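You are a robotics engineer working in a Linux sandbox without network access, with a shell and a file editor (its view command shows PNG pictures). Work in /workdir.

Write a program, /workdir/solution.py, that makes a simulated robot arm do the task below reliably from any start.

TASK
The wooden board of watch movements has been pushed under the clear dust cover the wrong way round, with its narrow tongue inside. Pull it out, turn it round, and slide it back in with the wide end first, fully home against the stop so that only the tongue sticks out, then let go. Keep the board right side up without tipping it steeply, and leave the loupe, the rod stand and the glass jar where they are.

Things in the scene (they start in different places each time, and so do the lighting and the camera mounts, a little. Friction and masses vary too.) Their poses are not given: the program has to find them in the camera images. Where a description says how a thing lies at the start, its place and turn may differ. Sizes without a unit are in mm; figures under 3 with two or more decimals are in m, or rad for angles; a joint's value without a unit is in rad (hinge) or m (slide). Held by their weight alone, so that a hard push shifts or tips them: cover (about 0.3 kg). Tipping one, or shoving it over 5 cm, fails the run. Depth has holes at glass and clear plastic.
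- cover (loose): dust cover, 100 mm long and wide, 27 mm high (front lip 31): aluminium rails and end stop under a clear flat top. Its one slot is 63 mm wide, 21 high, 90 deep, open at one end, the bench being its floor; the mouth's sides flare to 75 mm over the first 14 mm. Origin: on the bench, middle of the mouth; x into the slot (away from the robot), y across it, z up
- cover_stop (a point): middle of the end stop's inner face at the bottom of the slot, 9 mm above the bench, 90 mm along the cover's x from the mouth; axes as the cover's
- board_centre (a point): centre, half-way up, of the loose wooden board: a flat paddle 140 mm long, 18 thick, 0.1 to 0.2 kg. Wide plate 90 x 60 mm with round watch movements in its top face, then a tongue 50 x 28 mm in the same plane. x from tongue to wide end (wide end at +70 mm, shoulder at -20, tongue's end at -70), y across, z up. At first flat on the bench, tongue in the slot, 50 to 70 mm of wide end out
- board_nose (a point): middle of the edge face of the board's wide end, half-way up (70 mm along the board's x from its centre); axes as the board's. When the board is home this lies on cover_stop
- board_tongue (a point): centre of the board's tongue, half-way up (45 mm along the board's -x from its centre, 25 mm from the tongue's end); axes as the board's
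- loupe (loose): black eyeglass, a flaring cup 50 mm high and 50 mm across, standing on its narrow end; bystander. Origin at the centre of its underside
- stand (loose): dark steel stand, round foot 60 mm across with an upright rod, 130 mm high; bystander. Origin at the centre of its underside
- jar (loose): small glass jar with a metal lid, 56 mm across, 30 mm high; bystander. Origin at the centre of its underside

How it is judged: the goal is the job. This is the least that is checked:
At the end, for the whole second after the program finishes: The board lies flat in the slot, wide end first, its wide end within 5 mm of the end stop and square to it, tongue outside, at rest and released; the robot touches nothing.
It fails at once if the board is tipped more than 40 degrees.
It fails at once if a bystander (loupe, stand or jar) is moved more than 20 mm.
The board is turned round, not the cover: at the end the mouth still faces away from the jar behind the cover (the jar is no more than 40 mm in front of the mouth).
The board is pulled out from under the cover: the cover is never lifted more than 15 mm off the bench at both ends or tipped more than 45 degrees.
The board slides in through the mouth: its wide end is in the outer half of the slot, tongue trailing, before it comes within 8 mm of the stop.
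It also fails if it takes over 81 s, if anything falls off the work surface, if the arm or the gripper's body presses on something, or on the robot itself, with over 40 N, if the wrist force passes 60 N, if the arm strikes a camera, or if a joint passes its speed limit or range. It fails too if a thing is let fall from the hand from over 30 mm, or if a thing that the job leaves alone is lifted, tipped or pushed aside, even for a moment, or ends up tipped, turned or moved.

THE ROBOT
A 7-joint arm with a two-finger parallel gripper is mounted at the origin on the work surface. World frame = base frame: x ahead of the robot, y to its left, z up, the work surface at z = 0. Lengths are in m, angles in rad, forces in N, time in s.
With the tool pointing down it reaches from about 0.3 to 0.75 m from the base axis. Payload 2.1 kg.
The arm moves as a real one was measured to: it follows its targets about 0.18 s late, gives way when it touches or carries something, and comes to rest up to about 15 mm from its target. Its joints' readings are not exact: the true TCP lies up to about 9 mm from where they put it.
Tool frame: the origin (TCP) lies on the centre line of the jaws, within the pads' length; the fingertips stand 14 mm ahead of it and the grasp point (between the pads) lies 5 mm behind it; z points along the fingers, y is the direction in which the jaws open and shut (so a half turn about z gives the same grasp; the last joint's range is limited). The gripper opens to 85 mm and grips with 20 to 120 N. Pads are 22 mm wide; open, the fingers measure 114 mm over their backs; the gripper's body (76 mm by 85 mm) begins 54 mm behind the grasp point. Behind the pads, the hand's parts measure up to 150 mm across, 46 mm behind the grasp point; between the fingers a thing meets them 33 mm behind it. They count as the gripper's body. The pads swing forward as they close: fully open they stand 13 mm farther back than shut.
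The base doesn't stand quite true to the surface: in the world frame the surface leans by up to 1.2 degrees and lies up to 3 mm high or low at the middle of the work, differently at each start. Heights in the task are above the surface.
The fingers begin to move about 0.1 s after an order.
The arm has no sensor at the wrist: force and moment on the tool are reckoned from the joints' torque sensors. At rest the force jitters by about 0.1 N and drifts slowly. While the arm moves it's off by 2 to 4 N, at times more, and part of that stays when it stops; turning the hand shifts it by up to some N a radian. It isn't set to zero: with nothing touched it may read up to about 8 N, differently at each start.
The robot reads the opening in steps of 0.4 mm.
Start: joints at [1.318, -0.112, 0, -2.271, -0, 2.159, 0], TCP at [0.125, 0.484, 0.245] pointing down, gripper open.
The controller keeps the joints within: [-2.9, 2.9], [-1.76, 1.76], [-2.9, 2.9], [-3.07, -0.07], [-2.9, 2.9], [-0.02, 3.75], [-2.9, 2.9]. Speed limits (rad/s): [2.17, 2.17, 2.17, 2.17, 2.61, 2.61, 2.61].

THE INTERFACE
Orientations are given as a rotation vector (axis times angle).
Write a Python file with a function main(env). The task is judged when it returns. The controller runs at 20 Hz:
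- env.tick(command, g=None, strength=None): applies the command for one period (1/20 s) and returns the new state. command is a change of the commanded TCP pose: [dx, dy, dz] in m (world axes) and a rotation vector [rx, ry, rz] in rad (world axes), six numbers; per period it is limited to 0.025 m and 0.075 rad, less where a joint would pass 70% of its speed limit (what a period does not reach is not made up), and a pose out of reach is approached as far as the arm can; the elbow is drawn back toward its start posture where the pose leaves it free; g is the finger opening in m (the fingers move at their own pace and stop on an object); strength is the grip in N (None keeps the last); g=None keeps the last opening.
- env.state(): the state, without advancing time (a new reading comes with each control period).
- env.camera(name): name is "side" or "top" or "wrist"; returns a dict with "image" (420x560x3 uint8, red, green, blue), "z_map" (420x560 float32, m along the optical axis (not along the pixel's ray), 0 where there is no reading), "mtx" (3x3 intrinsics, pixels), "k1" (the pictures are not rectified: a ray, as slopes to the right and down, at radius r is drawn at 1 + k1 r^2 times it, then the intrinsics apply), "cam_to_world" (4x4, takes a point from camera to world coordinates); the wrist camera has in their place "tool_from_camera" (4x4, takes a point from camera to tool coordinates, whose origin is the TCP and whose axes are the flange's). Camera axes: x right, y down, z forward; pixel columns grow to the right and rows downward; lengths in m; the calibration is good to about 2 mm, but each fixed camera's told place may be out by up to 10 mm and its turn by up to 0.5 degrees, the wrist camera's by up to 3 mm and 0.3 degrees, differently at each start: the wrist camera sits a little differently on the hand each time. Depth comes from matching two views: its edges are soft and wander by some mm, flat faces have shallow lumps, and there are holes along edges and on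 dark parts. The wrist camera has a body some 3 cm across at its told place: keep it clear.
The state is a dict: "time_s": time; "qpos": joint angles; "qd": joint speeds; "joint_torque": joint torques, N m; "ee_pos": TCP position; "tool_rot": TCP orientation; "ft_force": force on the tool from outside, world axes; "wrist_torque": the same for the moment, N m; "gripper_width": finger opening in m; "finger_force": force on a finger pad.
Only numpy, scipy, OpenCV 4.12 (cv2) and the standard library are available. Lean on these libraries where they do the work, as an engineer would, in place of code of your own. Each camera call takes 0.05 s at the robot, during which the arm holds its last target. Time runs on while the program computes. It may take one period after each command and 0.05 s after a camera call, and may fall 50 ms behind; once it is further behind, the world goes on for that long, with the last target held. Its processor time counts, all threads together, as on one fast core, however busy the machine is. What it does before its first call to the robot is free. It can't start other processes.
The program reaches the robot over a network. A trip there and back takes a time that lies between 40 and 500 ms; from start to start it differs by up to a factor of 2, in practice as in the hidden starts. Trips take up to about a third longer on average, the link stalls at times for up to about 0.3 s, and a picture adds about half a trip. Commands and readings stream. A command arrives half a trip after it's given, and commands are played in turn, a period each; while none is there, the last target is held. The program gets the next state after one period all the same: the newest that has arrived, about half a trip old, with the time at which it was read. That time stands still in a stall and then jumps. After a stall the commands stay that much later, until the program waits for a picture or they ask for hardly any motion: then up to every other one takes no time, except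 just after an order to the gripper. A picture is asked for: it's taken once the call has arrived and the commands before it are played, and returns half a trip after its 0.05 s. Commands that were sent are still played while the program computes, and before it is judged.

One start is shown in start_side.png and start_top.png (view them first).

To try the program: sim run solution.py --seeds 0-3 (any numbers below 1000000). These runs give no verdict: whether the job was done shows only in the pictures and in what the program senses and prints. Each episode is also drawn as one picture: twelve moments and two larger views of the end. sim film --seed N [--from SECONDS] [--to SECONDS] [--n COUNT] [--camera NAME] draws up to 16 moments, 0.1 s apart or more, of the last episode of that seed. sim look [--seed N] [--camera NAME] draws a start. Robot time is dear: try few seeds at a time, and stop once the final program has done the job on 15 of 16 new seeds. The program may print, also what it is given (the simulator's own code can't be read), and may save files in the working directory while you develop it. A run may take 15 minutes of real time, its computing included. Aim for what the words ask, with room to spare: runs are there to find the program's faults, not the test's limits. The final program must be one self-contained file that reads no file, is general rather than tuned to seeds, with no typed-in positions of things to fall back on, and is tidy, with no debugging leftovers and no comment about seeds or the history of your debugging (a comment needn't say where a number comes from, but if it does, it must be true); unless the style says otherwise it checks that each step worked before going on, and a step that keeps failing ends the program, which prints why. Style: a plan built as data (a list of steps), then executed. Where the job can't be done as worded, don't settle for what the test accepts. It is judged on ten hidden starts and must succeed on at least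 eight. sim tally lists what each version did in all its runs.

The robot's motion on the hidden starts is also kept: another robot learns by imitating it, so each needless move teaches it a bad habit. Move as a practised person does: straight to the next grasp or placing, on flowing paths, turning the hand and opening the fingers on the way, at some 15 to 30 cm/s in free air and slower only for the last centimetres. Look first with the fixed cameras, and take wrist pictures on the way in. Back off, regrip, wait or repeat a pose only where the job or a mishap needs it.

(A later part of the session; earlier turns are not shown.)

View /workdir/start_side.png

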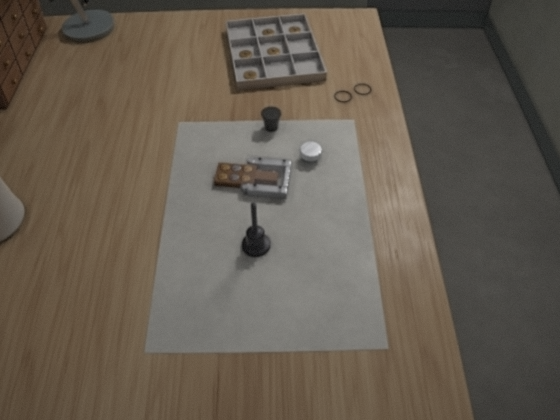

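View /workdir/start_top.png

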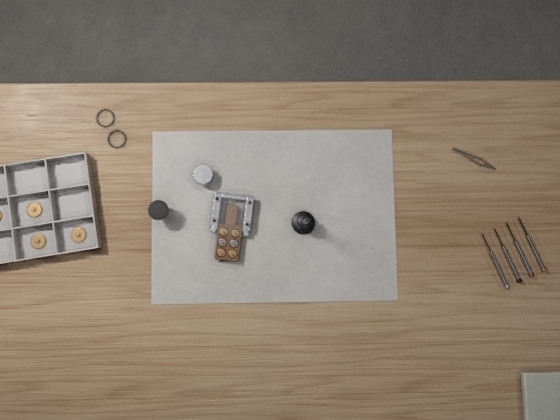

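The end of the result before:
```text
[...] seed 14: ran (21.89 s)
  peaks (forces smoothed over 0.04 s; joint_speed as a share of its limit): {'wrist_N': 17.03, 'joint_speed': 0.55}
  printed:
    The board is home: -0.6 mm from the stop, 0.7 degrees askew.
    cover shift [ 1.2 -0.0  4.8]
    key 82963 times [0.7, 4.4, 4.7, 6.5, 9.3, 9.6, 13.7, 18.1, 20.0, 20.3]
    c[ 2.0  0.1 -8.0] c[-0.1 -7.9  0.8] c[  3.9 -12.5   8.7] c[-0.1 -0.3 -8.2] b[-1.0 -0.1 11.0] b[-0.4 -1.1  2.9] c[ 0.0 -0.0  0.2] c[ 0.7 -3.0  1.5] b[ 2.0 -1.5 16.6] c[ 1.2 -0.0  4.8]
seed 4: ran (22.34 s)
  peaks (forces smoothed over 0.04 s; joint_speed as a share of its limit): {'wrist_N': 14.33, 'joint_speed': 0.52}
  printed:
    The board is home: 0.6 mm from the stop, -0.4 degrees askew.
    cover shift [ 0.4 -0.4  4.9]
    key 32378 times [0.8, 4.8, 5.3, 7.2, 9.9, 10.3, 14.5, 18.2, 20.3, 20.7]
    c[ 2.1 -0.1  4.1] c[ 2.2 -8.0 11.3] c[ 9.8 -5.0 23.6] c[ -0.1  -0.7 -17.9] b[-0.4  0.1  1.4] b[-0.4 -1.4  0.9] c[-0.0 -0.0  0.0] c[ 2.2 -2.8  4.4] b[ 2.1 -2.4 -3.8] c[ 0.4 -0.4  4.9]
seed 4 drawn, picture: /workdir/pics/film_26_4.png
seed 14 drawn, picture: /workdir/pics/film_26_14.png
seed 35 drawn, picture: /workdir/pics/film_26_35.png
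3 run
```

```bash
cd /workdir; awk 'length>100{print FILENAME": "FNR}' solution.py; sed -n '1,50p;/^# -* steps/,$p' solution.py
```

```text
solution.py: 560
"""Pull the board from under the dust cover, turn it round and slide it home, wide end first.

The slot points roughly away from the base, so the last joint has no room for the half turn in
one grip. The board gets one quarter turn held by its wide end and the other held by its tongue,
which is also the grip that pushes it home. PLAN, at the end of the file, lists the steps.

Poses on the bench are arrays (x, y, yaw). Units are m, rad, N and s.
"""
from collections import deque, namedtuple

import cv2
import numpy as np
from scipy.ndimage import convolve1d, gaussian_filter1d, map_coordinates
from scipy.optimize import least_squares
from scipy.spatial.distance import cdist
from scipy.spatial.transform import Rotation

cv2.setNumThreads(1)

# Things, in their own frames. Outlines are lists of upright faces, running anticlockwise:
# (from, to, low z, high z, radius of the edges).
NOSE_X, SHOULDER_X, TAIL_X = 0.070, -0.020, -0.070
PLATE_WIDTH, TONGUE_WIDTH, BOARD_HEIGHT = 0.060, 0.028, 0.018
BOARD_CORNERS = [(NOSE_X, PLATE_WIDTH / 2), (SHOULDER_X, PLATE_WIDTH / 2),
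                 (SHOULDER_X, TONGUE_WIDTH / 2), (TAIL_X, TONGUE_WIDTH / 2)]
BOARD_CORNERS += [(x, -y) for x, y in reversed(BOARD_CORNERS)]
BOARD_OUTLINE = [(BOARD_CORNERS[i - 1], BOARD_CORNERS[i], 0.0, BOARD_HEIGHT, 0.003)
                 for i in range(len(BOARD_CORNERS))]
COVER_SIZE, COVER_HEIGHT, SLOT_DEPTH = 0.100, 0.027, 0.090
LID_OUTLINE = [((0.013, -0.05), (0.0987, -0.05), 0.021, COVER_HEIGHT, 0),
               ((0.0987, -0.05), (0.0987, 0.05), 0.021, COVER_HEIGHT, 0),
               ((0.0987, 0.05), (0.013, 0.05), 0.021, COVER_HEIGHT, 0),
               ((-0.0026, 0.05), (-0.0026, -0.05), 0.025, 0.025, 0)]      # the raised lip

# Places along the cover's x, heights above the bench, speeds and tolerances.
PLATE_GRIP_X = -0.028               # the hand, at the first grip
TURN_X = -0.105                     # the board's centre, between the two quarter turns
HOME_X = SLOT_DEPTH - NOSE_X        # the board's centre, at the end
TONGUE_GRIP_X = -0.050              # the hand at the second grip, along the board's x
TIP_CLEARANCE, CARRY_LIFT = 0.005, 0.008
HOP_HEIGHT, LOOK_HEIGHT, CHECK_HEIGHT, TRAVEL_HEIGHT = 0.05, 0.09, 0.13, 0.18
FAST, QUICK, BRISK, SLIDE, GENTLE, CREEP = 0.30, 0.22, 0.16, 0.09, 0.06, 0.02
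TURN_RATE = 1.35
FULL_OPENING, GRIP_FORCE, FORCE_LIMIT = 0.085, 80.0, 25.0
OVERTRAVEL = 0.001                  # beyond home, so that the board does meet the stop
HOME_TOLERANCE, SQUARE_TOLERANCE = 0.0025, 0.05
PERIOD = 0.05


class StepFailed(Exception):
# ---------------------------------------------------------------- steps

class Job:
    """What is known of the scene, and the steps that act on it."""

    def __init__(self, env):
        self.arm = Arm(env)
        self.mount = None           # tool-from-camera of the wrist camera
        self.cover = self.board = None
        self.side_bench = self.side_cover = None    # as the side camera has them
        self.sense = None           # +1 to turn the board anticlockwise, -1 clockwise
        self.overtravel = None
        self.hold = None            # the hand's pose in the board's frame
        self.hold_z = self.hold_width = None

    def fixed_view(self, name):
        shot = self.arm.picture(name)
        return View(shot, shot["cam_to_world"])

    def wrist_view(self):
        shot = self.arm.picture("wrist")
        return View(shot, self.arm.tool() @ self.mount)

    def carry(self, x, turned, lift, speed):
        """The leg that brings the held board's centre to x on the cover's axis, with the
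        share `turned` of its half turn done."""
        board = offset(self.cover, x, 0, np.pi * (1 + self.sense * turned))
        return Leg(offset(board, *self.hold), self.hold_z + lift, speed)

    def check_held(self):
        """Make sure that the board is in the hand, and note where that puts it."""
        width = self.arm.state["gripper_width"]
        require(abs(width - self.hold_width) < 0.004,
                f"the board is not in the hand: the fingers are {1e3 * width:.0f} mm apart")
        self.board = offset(self.arm.on_bench()[0], *relative(self.hold, np.zeros(3)))

    def survey(self):
        """Find the cover with the fixed cameras and see how much room the bystanders leave:
        the tongue swings to the freer side, and a jar close behind the cover forbids overtravel."""
        top = self.fixed_view("top")
        self.arm.bench = fit_bench(top, find_cover(top)[:2], 0.22)
        self.cover = fit_cover(top, find_cover(top.level(self.arm.bench)), (0.012, 0.007))
        side = self.fixed_view("side")
        self.side_bench = fit_bench(side, self.cover[:2], 0.22)
        self.side_cover = fit_cover(side.level(self.side_bench), self.cover, (0.04, 0.015, 0.007))
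        self.mount = calibrate_wrist(self.arm.picture("wrist"), self.arm.state["gripper_width"])

        points = top.cloud(stride=1)
        tall = points[points[:, 2] > 0.038, :2]
        sides = [offset(self.cover, TURN_X, sense * NOSE_X)[:2] for sense in (1, -1)]
        room = cdist(sides, tall).min(axis=1, initial=1.0)
        self.sense = 1 if room[0] > room[1] else -1
        x, y = ((points[points[:, 2] > 0.015, :2] - self.cover[:2]) @ turn(self.cover[2])).T
        close_behind = (x > COVER_SIZE) & (x < COVER_SIZE + 0.014) & (np.abs(y) < COVER_SIZE / 2)
        self.overtravel = 0.0 if close_behind.sum() > 3 else OVERTRAVEL

    def approach(self):
        """Swing in above the wide end."""
        above = offset(self.cover, PLATE_GRIP_X)
        back = self.arm.on_bench()[0] - above
        arc = above + back * min(1, 0.07 / np.linalg.norm(back[:2]))
        self.arm.move(Leg(arc, TRAVEL_HEIGHT, FAST), Leg(above, LOOK_HEIGHT, QUICK))
        self.arm.settle()
        require(self.arm.within(0.02, 0.02, 0.02), "the hand did not arrive above the board")

    def locate(self):
        """Measure bench, cover and board with the wrist camera, after turning its mount so that
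        it gives the cover the heading that the fixed cameras do."""
        view = self.wrist_view()
        self.arm.bench = fit_bench(view, offset(self.cover, -0.06)[:2], 0.14)
        seen = fit_cover(view.level(self.arm.bench), self.cover, (0.028, 0.01, 0.003))
        twist = np.clip(seen[2] - (self.cover[2] + self.side_cover[2]) / 2, -0.025, 0.025)
        self.mount = transform((0, 0, 0), (0, 0, twist)) @ self.mount
        view.pose = self.arm.tool() @ self.mount
        self.cover = fit_cover(view.level(self.arm.bench), seen, (0.006, 0.003))
        self.board = fit_board(view, offset(self.cover, NOSE_X - 0.06, 0, np.pi))
        require(abs(relative(self.cover, self.board)[1]) < 0.008, "the board is not in the slot")

    def grip(self, width, hold, fit, lead_in=()):
        """Come down round the board at `hold` and close on it. `fit` finds the board's exact
        place in a picture taken as the fingers set off."""
        arm, hand = self.arm, offset(self.board, *hold)
        z = tip_reach(width) + TIP_CLEARANCE
        opening = min(FULL_OPENING, width + 0.03)
        arm.move(*lead_in, Leg(hand, z + 0.018, BRISK, opening), Leg(hand, z, GENTLE))
        arm.settle(0.005, 0.0015, 0.003)
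        require(arm.within(0.008, 0.004, 0.004), "the hand did not get down round the board")
        arm.tick(width - 0.015)
        try:
            self.board = fit(self.wrist_view().level(arm.bench), self.board)
            require(arm.await_fingers(lambda state: state["finger_force"] > GRIP_FORCE / 4
                                      and abs(state["gripper_width"] - width) < 0.003),
                    "the fingers did not close on the board")
        except StepFailed:
            self.release(opening)
            raise
        hand, self.hold_z = arm.on_bench()
        self.hold, self.hold_width = np.r_[relative(self.board, hand)[0], hold[1:]], width

    def release(self, opening):
        self.arm.tick(opening)
        require(self.arm.await_fingers(lambda state: state["gripper_width"] > opening - 0.022),
                "the fingers did not open")

    def grip_plate(self):
        """Take the wide end. The close view of the board also corrects the cover's place:
        fully across the slot, where it is sharpest, and by half otherwise."""
        from_above = self.board
        along = relative(self.board, offset(self.cover, PLATE_GRIP_X))[0]
        self.grip(PLATE_WIDTH, (along, 0, np.pi), fit_board)
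        corrected = offset(from_above, *relative(from_above, self.board) * (0.5, 1, 0.5))
        self.cover = offset(corrected, *relative(from_above, self.cover))

    def pull_and_turn(self):
        """Slide the board out, give it a quarter turn and set it down."""
        start = relative(self.cover, self.board)[0]
        self.arm.move(self.carry(start - 0.012, 0, 0, GENTLE),
                      self.carry(TAIL_X - 0.012, 0, 0, BRISK),
                      self.carry(TURN_X + 0.008, 0.15, CARRY_LIFT, BRISK),
                      self.carry(TURN_X, 0.38, CARRY_LIFT, BRISK),
                      self.carry(TURN_X, 0.5, -0.001, BRISK))
        self.arm.settle(height=0.003)
        self.check_held()
        require(self.arm.on_bench()[1] < self.hold_z + 0.005, "the board is not down on the bench")

    def let_go_of_plate(self):
        """Open the fingers, and meanwhile see from the side whether the cover has shifted."""
        self.arm.tick(FULL_OPENING)
        view = self.fixed_view("side").level(self.side_bench)
        seen = fit_cover(view, self.side_cover, (0.025, 0.007))
        shift = relative(self.side_cover, seen)
        if np.linalg.norm(shift * (1, 1, COVER_SIZE / 2)) > 0.0015:
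            self.cover, self.side_cover = offset(self.cover, *shift), seen
        require(relative(self.cover, self.board)[0] < TAIL_X, "the cover came along with the board")
        self.release(FULL_OPENING)

    def grip_tongue(self):
        """Hop along the board to its tongue, turning the hand back on the way."""
        here = self.arm.on_bench(self.arm.target)[0]
        there = offset(self.board, TONGUE_GRIP_X)
        here[2], there[2] = (self.cover[2] + relative(self.cover, end)[2] for end in (here, there))
        hop = [Leg(here, HOP_HEIGHT - 0.012, BRISK),
               Leg((here + there) / 2, HOP_HEIGHT, BRISK),
               Leg(there, HOP_HEIGHT - 0.005, BRISK, TONGUE_WIDTH + 0.03)]
        self.grip(TONGUE_WIDTH, (TONGUE_GRIP_X, 0, 0), fit_tongue, hop)

    def push_home(self, *lead_in):
        """Slide the held board up to the stop, slowly at the end so that the cover stays put."""
        self.arm.move(*lead_in, self.carry(HOME_X - 0.008, 1, 0, SLIDE),
                      self.carry(HOME_X + self.overtravel, 1, 0, CREEP))
        self.arm.settle(along=self.overtravel + 0.0006, patience=1.0)
        self.check_held()
        require(relative(self.cover, self.board)[0] > HOME_X - 0.02, "the board stuck on its way in")

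    def turn_and_insert(self):
        """Give the board its second quarter turn and slide it in up to the stop."""
        self.push_home(self.carry(TURN_X + 0.003, 0.6, CARRY_LIFT / 2, BRISK),
                       self.carry(TURN_X + 0.01, 0.85, CARRY_LIFT / 2, BRISK),
                       self.carry(-NOSE_X - 0.018, 1, 0.001, BRISK),
                       self.carry(-NOSE_X + 0.018, 1, 0, GENTLE))

    def withdraw(self):
        """Let go of the tongue and rise to where the wrist camera sees the whole slot."""
        self.release(FULL_OPENING)
        here = self.arm.on_bench(self.arm.target)[0]
        self.arm.move(Leg(here, HOP_HEIGHT, BRISK), Leg(offset(here, 0.025), CHECK_HEIGHT, QUICK))
        self.arm.settle()

    def confirm_home(self):
        """Measure the board against the cover in one picture."""
        view = self.wrist_view().level(self.arm.bench)
        self.cover = fit_cover(view, self.cover, (0.02, 0.008, 0.003))
        self.board = fit_board(view, self.board)
        x, _, skew = relative(self.cover, self.board)
        report = f"{1e3 * (HOME_X - x):.1f} mm from the stop, {np.degrees(skew):.1f} degrees askew"
        require(HOME_X - x < HOME_TOLERANCE and abs(skew) < SQUARE_TOLERANCE,
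                f"the board is {report}")
        print(f"The board is home: {report}.")

    def reseat(self):
        """Take the tongue again and push the board the rest of the way."""
        require(relative(self.cover, self.board)[0] > -NOSE_X + 0.014, "the board missed the slot")
        self.grip(TONGUE_WIDTH, (TONGUE_GRIP_X, 0, 0), fit_tongue,
                  [Leg(offset(self.board, TONGUE_GRIP_X), HOP_HEIGHT + 0.01, BRISK)])
        self.push_home()
        self.withdraw()


Step = namedtuple("Step", "name action tries remedy", defaults=[1, None])

PLAN = [
    Step("survey the bench", Job.survey, tries=3),
    Step("move above the board", Job.approach),
    Step("locate board and cover", Job.locate, tries=3),
    Step("grip the wide end", Job.grip_plate, tries=2),
    Step("pull out and turn", Job.pull_and_turn),
    Step("let go of the wide end", Job.let_go_of_plate, tries=3),
    Step("grip the tongue", Job.grip_tongue, tries=2),
    Step("turn and slide in", Job.turn_and_insert),
    Step("let go and withdraw", Job.withdraw),
    Step("confirm the board is home", Job.confirm_home, tries=3, remedy=Job.reseat),
]


def perform(job, step):
    """Try a step as often as it allows, with its remedy between tries; True if it worked."""
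    for attempt in range(1, step.tries + 1):
        try:
            if attempt > 1 and step.remedy:
                step.remedy(job)
            step.action(job)
            return True
        except StepFailed as failure:
            print(f"'{step.name}' failed (try {attempt} of {step.tries}): {failure}.")
    return False


def main(env):
    job = Job(env)
    for step in PLAN:
        if not perform(job, step):
            print("Stopping with the job not done.")
            return
```

```bash
cd /workdir; sed -i 's/"the board stuck on its way in"/"the board stuck going in"/' solution.py; sim run solution.py --seeds 100-107 | tee f1.txt
```

```text
seed 100: ran (21.72 s)
  peaks (forces smoothed over 0.04 s; joint_speed as a share of its limit): {'wrist_N': 15.42, 'joint_speed': 0.53}
  printed:
    The board is home: -0.4 mm from the stop, 0.1 degrees askew.
seed 101: ran (21.29 s)
  peaks (forces smoothed over 0.04 s; joint_speed as a share of its limit): {'wrist_N': 15.85, 'joint_speed': 0.54}
  printed:
    The board is home: -0.7 mm from the stop, 0.3 degrees askew.
seed 102: ran (21.37 s)
  peaks (forces smoothed over 0.04 s; joint_speed as a share of its limit): {'wrist_N': 13.5, 'joint_speed': 0.52}
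  printed:
    The board is home: -0.0 mm from the stop, 0.0 degrees askew.
seed 103: ran (21.78 s)
  peaks (forces smoothed over 0.04 s; joint_speed as a share of its limit): {'wrist_N': 12.82, 'joint_speed': 0.53}
  printed:
    The board is home: -1.1 mm from the stop, 0.5 degrees askew.
seed 104: ran (21.01 s)
  peaks (forces smoothed over 0.04 s; joint_speed as a share of its limit): {'wrist_N': 12.37, 'joint_speed': 0.54}
  printed:
    The board is home: -0.3 mm from the stop, 0.1 degrees askew.
seed 105: ran (20.82 s)
  peaks (forces smoothed over 0.04 s; joint_speed as a share of its limit): {'wrist_N': 14.11, 'joint_speed': 0.52}
  printed:
    The board is home: 0.3 mm from the stop, -0.2 degrees askew.
seed 106: ran (21.33 s)
  peaks (forces smoothed over 0.04 s; joint_speed as a share of its limit): {'wrist_N': 14.86, 'joint_speed': 0.56}
  printed:
    The board is home: 0.3 mm from the stop, 0.4 degrees askew.
seed 107: ran (21.82 s)
  peaks (forces smoothed over 0.04 s; joint_speed as a share of its limit): {'wrist_N': 15.01, 'joint_speed': 0.54}
  printed:
    The board is home: 0.5 mm from the stop, -0.3 degrees askew.
seed 100 drawn, picture: /workdir/pics/film_34_100.png
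seed 101 drawn, picture: /workdir/pics/film_34_101.png
seed 102 drawn, picture: /workdir/pics/film_34_102.png
seed 103 drawn, picture: /workdir/pics/film_34_103.png
seed 104 drawn, picture: /workdir/pics/film_34_104.png
seed 105 drawn, picture: /workdir/pics/film_34_105.png
seed 106 drawn, picture: /workdir/pics/film_34_106.png
seed 107 drawn, picture: /workdir/pics/film_34_107.png
8 run
```

```bash
cd /workdir; sim run solution.py --seeds 108-115 | tee f2.txt | grep -v drawn
python3 - <<'E'
import cv2,numpy as np,subprocess
f=[(l.split()[1],l.split()[-1]) for n in('f1.txt','f2.txt') for l in open(n) if 'drawn' in l];o=[];d=[]
for s,n in f:
    im=cv2.imread(n);a=im[795:1125,80:520].copy();cv2.putText(a,s,(3,18),0,.7,(0,0,255),2);o.append(a)
    p,q=im[40:190,90:250],im[490:640,990:1150];g=lambda x:cv2.cvtColor(x,cv2.COLOR_BGR2GRAY)
    a=cv2.resize(np.dstack([g(p),g(p),g(q)]),None,fx=2.6,fy=2.6,interpolation=cv2.INTER_CUBIC);cv2.putText(a,s,(3,18),0,.7,(0,255,255),2);d.append(a)
for n,x in(('a.png',o),('b.png',d)): cv2.imwrite(n,np.vstack([np.hstack(x[i:i+4]) for i in range(0,16,4)]))
E
sim tally | tail -25; sim film --seed 110 --from 6 --to 19 --n 16 --camera wrist
```

View /workdir/a.png

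View /workdir/b.png

```text
seed 108: ran (20.78 s)
  peaks (forces smoothed over 0.04 s; joint_speed as a share of its limit): {'wrist_N': 15.7, 'joint_speed': 0.54}
  printed:
    The board is home: -1.2 mm from the stop, -0.2 degrees askew.
seed 109: ran (20.47 s, 0.05 s of it while the program computed)
  peaks (forces smoothed over 0.04 s; joint_speed as a share of its limit): {'wrist_N': 15.53, 'joint_speed': 0.56}
  printed:
    The board is home: -0.8 mm from the stop, -0.2 degrees askew.
seed 110: ran (20.11 s)
  peaks (forces smoothed over 0.04 s; joint_speed as a share of its limit): {'wrist_N': 15.1, 'joint_speed': 0.52}
  printed:
    The board is home: -0.6 mm from the stop, 0.2 degrees askew.
seed 111: ran (21.61 s)
  peaks (forces smoothed over 0.04 s; joint_speed as a share of its limit): {'wrist_N': 16.17, 'joint_speed': 0.55}
  printed:
    The board is home: 0.7 mm from the stop, -0.3 degrees askew.
seed 112: ran (20.8 s)
  peaks (forces smoothed over 0.04 s; joint_speed as a share of its limit): {'wrist_N': 14.26, 'joint_speed': 0.53}
  printed:
    The board is home: 1.0 mm from the stop, -1.0 degrees askew.
seed 113: ran (20.63 s)
  peaks (forces smoothed over 0.04 s; joint_speed as a share of its limit): {'wrist_N': 14.24, 'joint_speed': 0.56}
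  printed:
    The board is home: -0.5 mm from the stop, -0.0 degrees askew.
seed 114: ran (20.94 s)
  peaks (forces smoothed over 0.04 s; joint_speed as a share of its limit): {'wrist_N': 14.32, 'joint_speed': 0.52}
  printed:
    The board is home: 1.0 mm from the stop, 0.9 degrees askew.
seed 115: ran (20.48 s)
  peaks (forces smoothed over 0.04 s; joint_speed as a share of its limit): {'wrist_N': 16.39, 'joint_speed': 0.54}
  printed:
    The board is home: -1.2 mm from the stop, 0.4 degrees askew.
8 run
version 1, grab.py: 6 runs, on seeds 0-5; peak wrist force 0 N, highest fall 0 mm, largest shift of a thing to be left alone 0 mm
version 2, e1.py: 1 runs, on seeds 0; peak wrist force 14 N, highest fall 0 mm, largest shift of a thing to be left alone 0 mm
version 3, dev.py: 1 runs, on seeds 0; peak wrist force 12 N, highest fall 0 mm, largest shift of a thing to be left alone 0 mm
version 4, dev.py: 4 runs, on seeds 1-4; peak wrist force 14 N, highest fall 0 mm, largest shift of a thing to be left alone 0 mm
version 5, dev.py: 2 runs, on seeds 0,2; peak wrist force 13 N, highest fall 0 mm, largest shift of a thing to be left alone 0 mm
version 6, dev.py: 4 runs, on seeds 14,22,35-36; peak wrist force 16 N, highest fall 0 mm, largest shift of a thing to be left alone 0 mm
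version 7, dev.py: 2 runs, on seeds 30,38; peak wrist force 16 N, highest fall 0 mm, largest shift of a thing to be left alone 0 mm
version 8, dev.py: 1 runs, on seeds 36; peak wrist force 16 N, highest fall 0 mm, largest shift of a thing to be left alone 0 mm
version 9, dev.py: 2 runs, on seeds 14,35; peak wrist force 15 N, highest fall 0 mm, largest shift of a thing to be left alone 0 mm
version 10, dev.py: 3 runs, on seeds 4,14,35; peak wrist force 17 N, highest fall 0 mm, largest shift of a thing to be left alone 0 mm
version 11, solution.py as it stands: 16 runs, on seeds 100-115; peak wrist force 16 N, highest fall 0 mm, largest shift of a thing to be left alone 0 mm
picture: /workdir/pics/part_0_110.png
```

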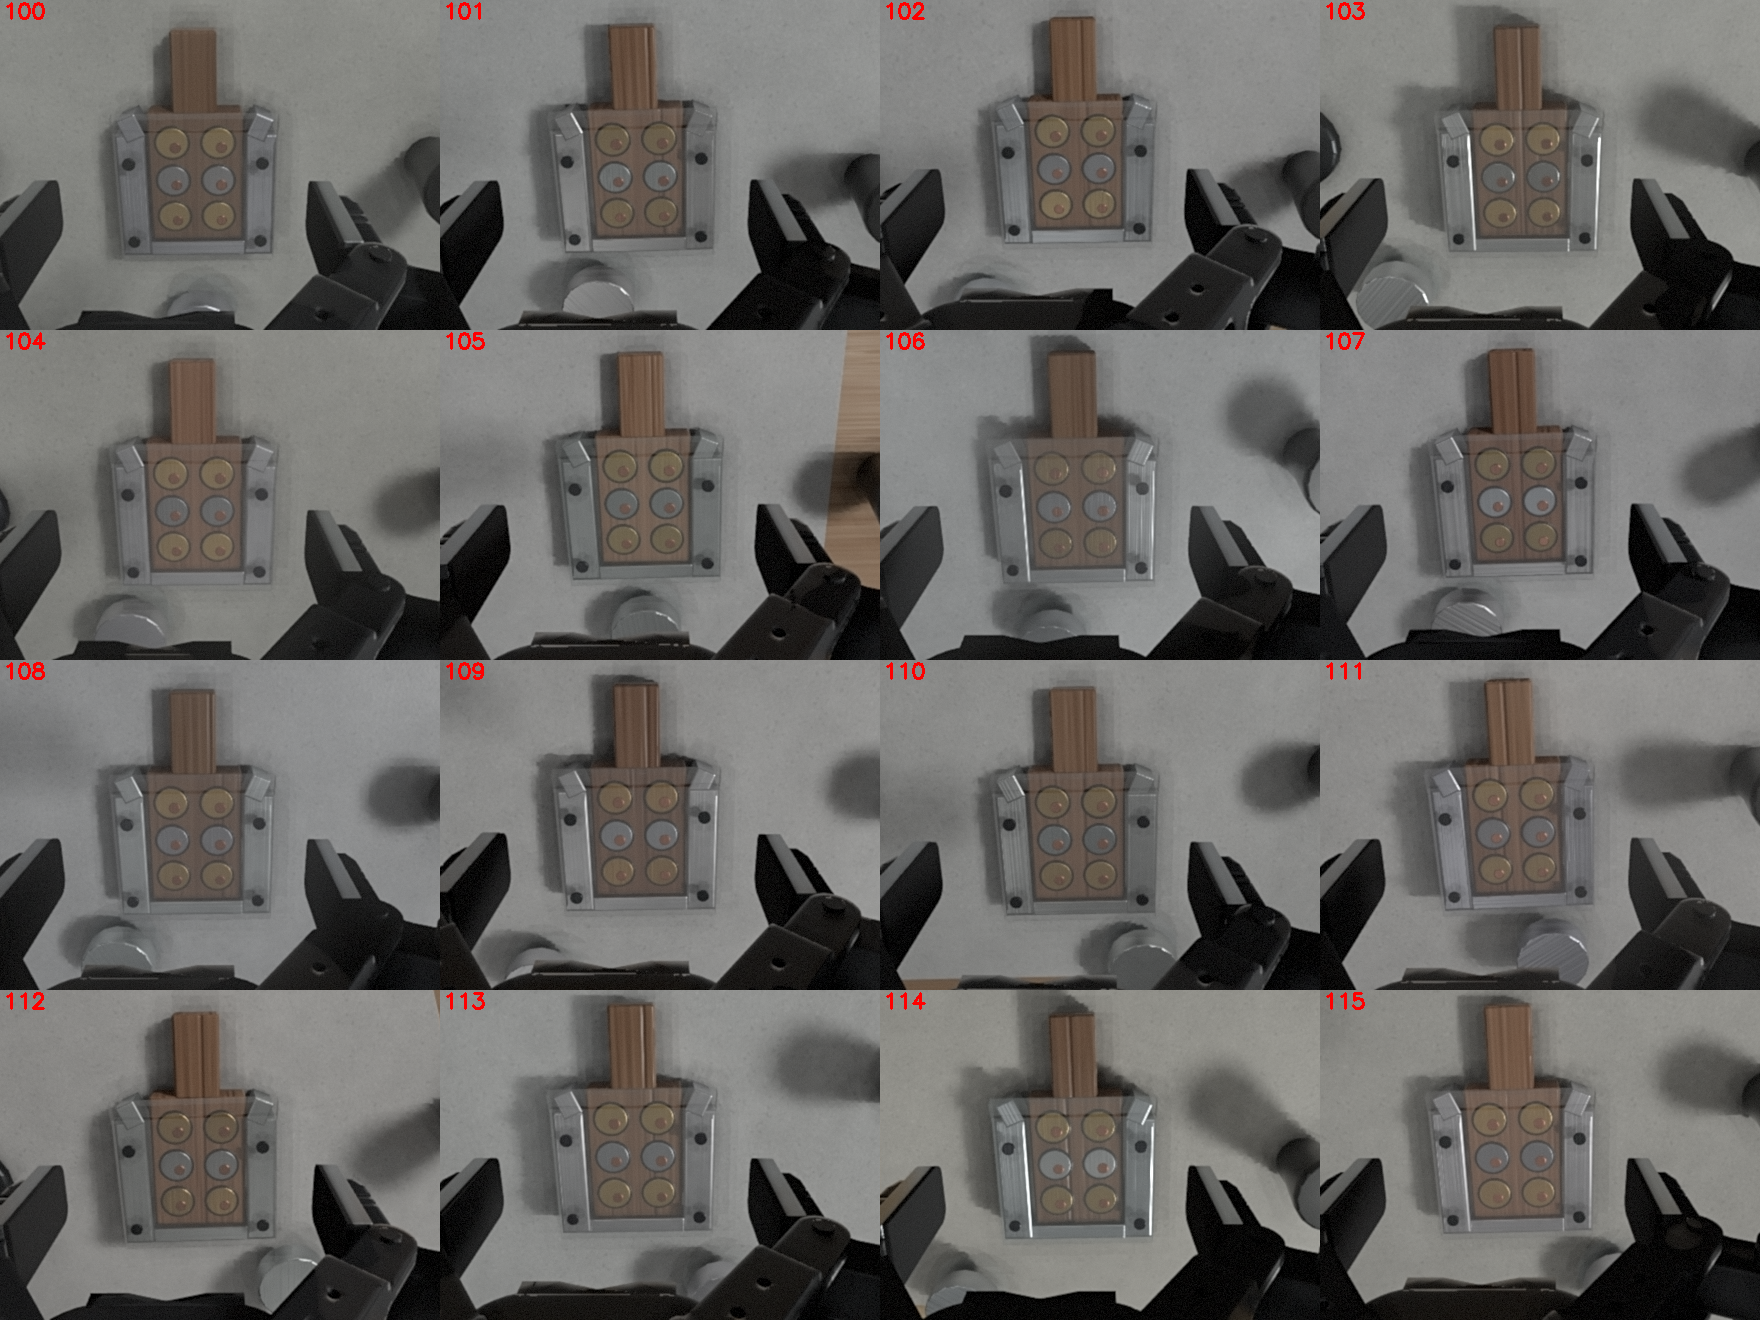

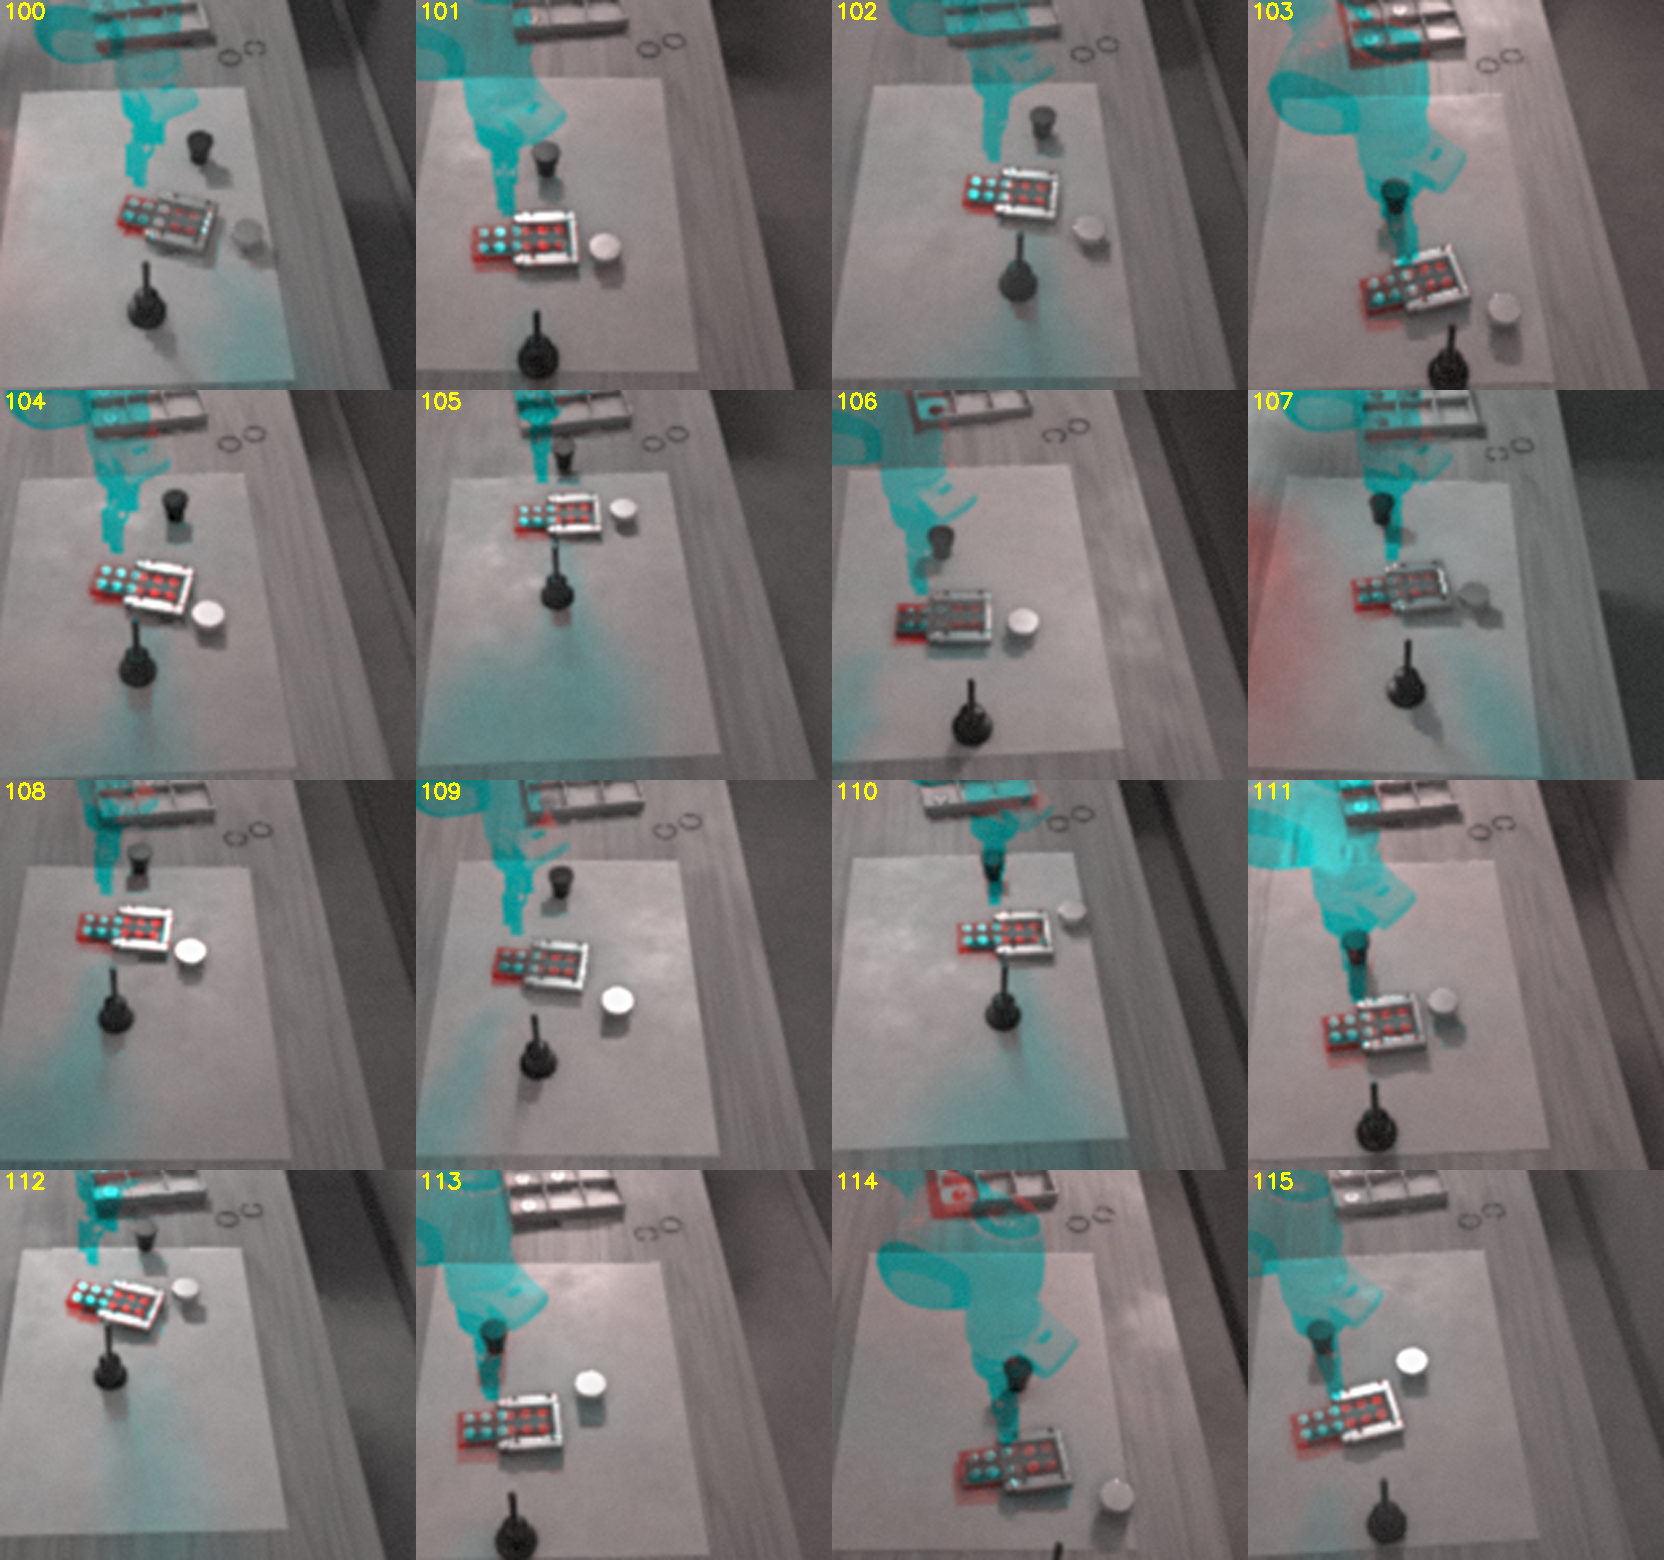

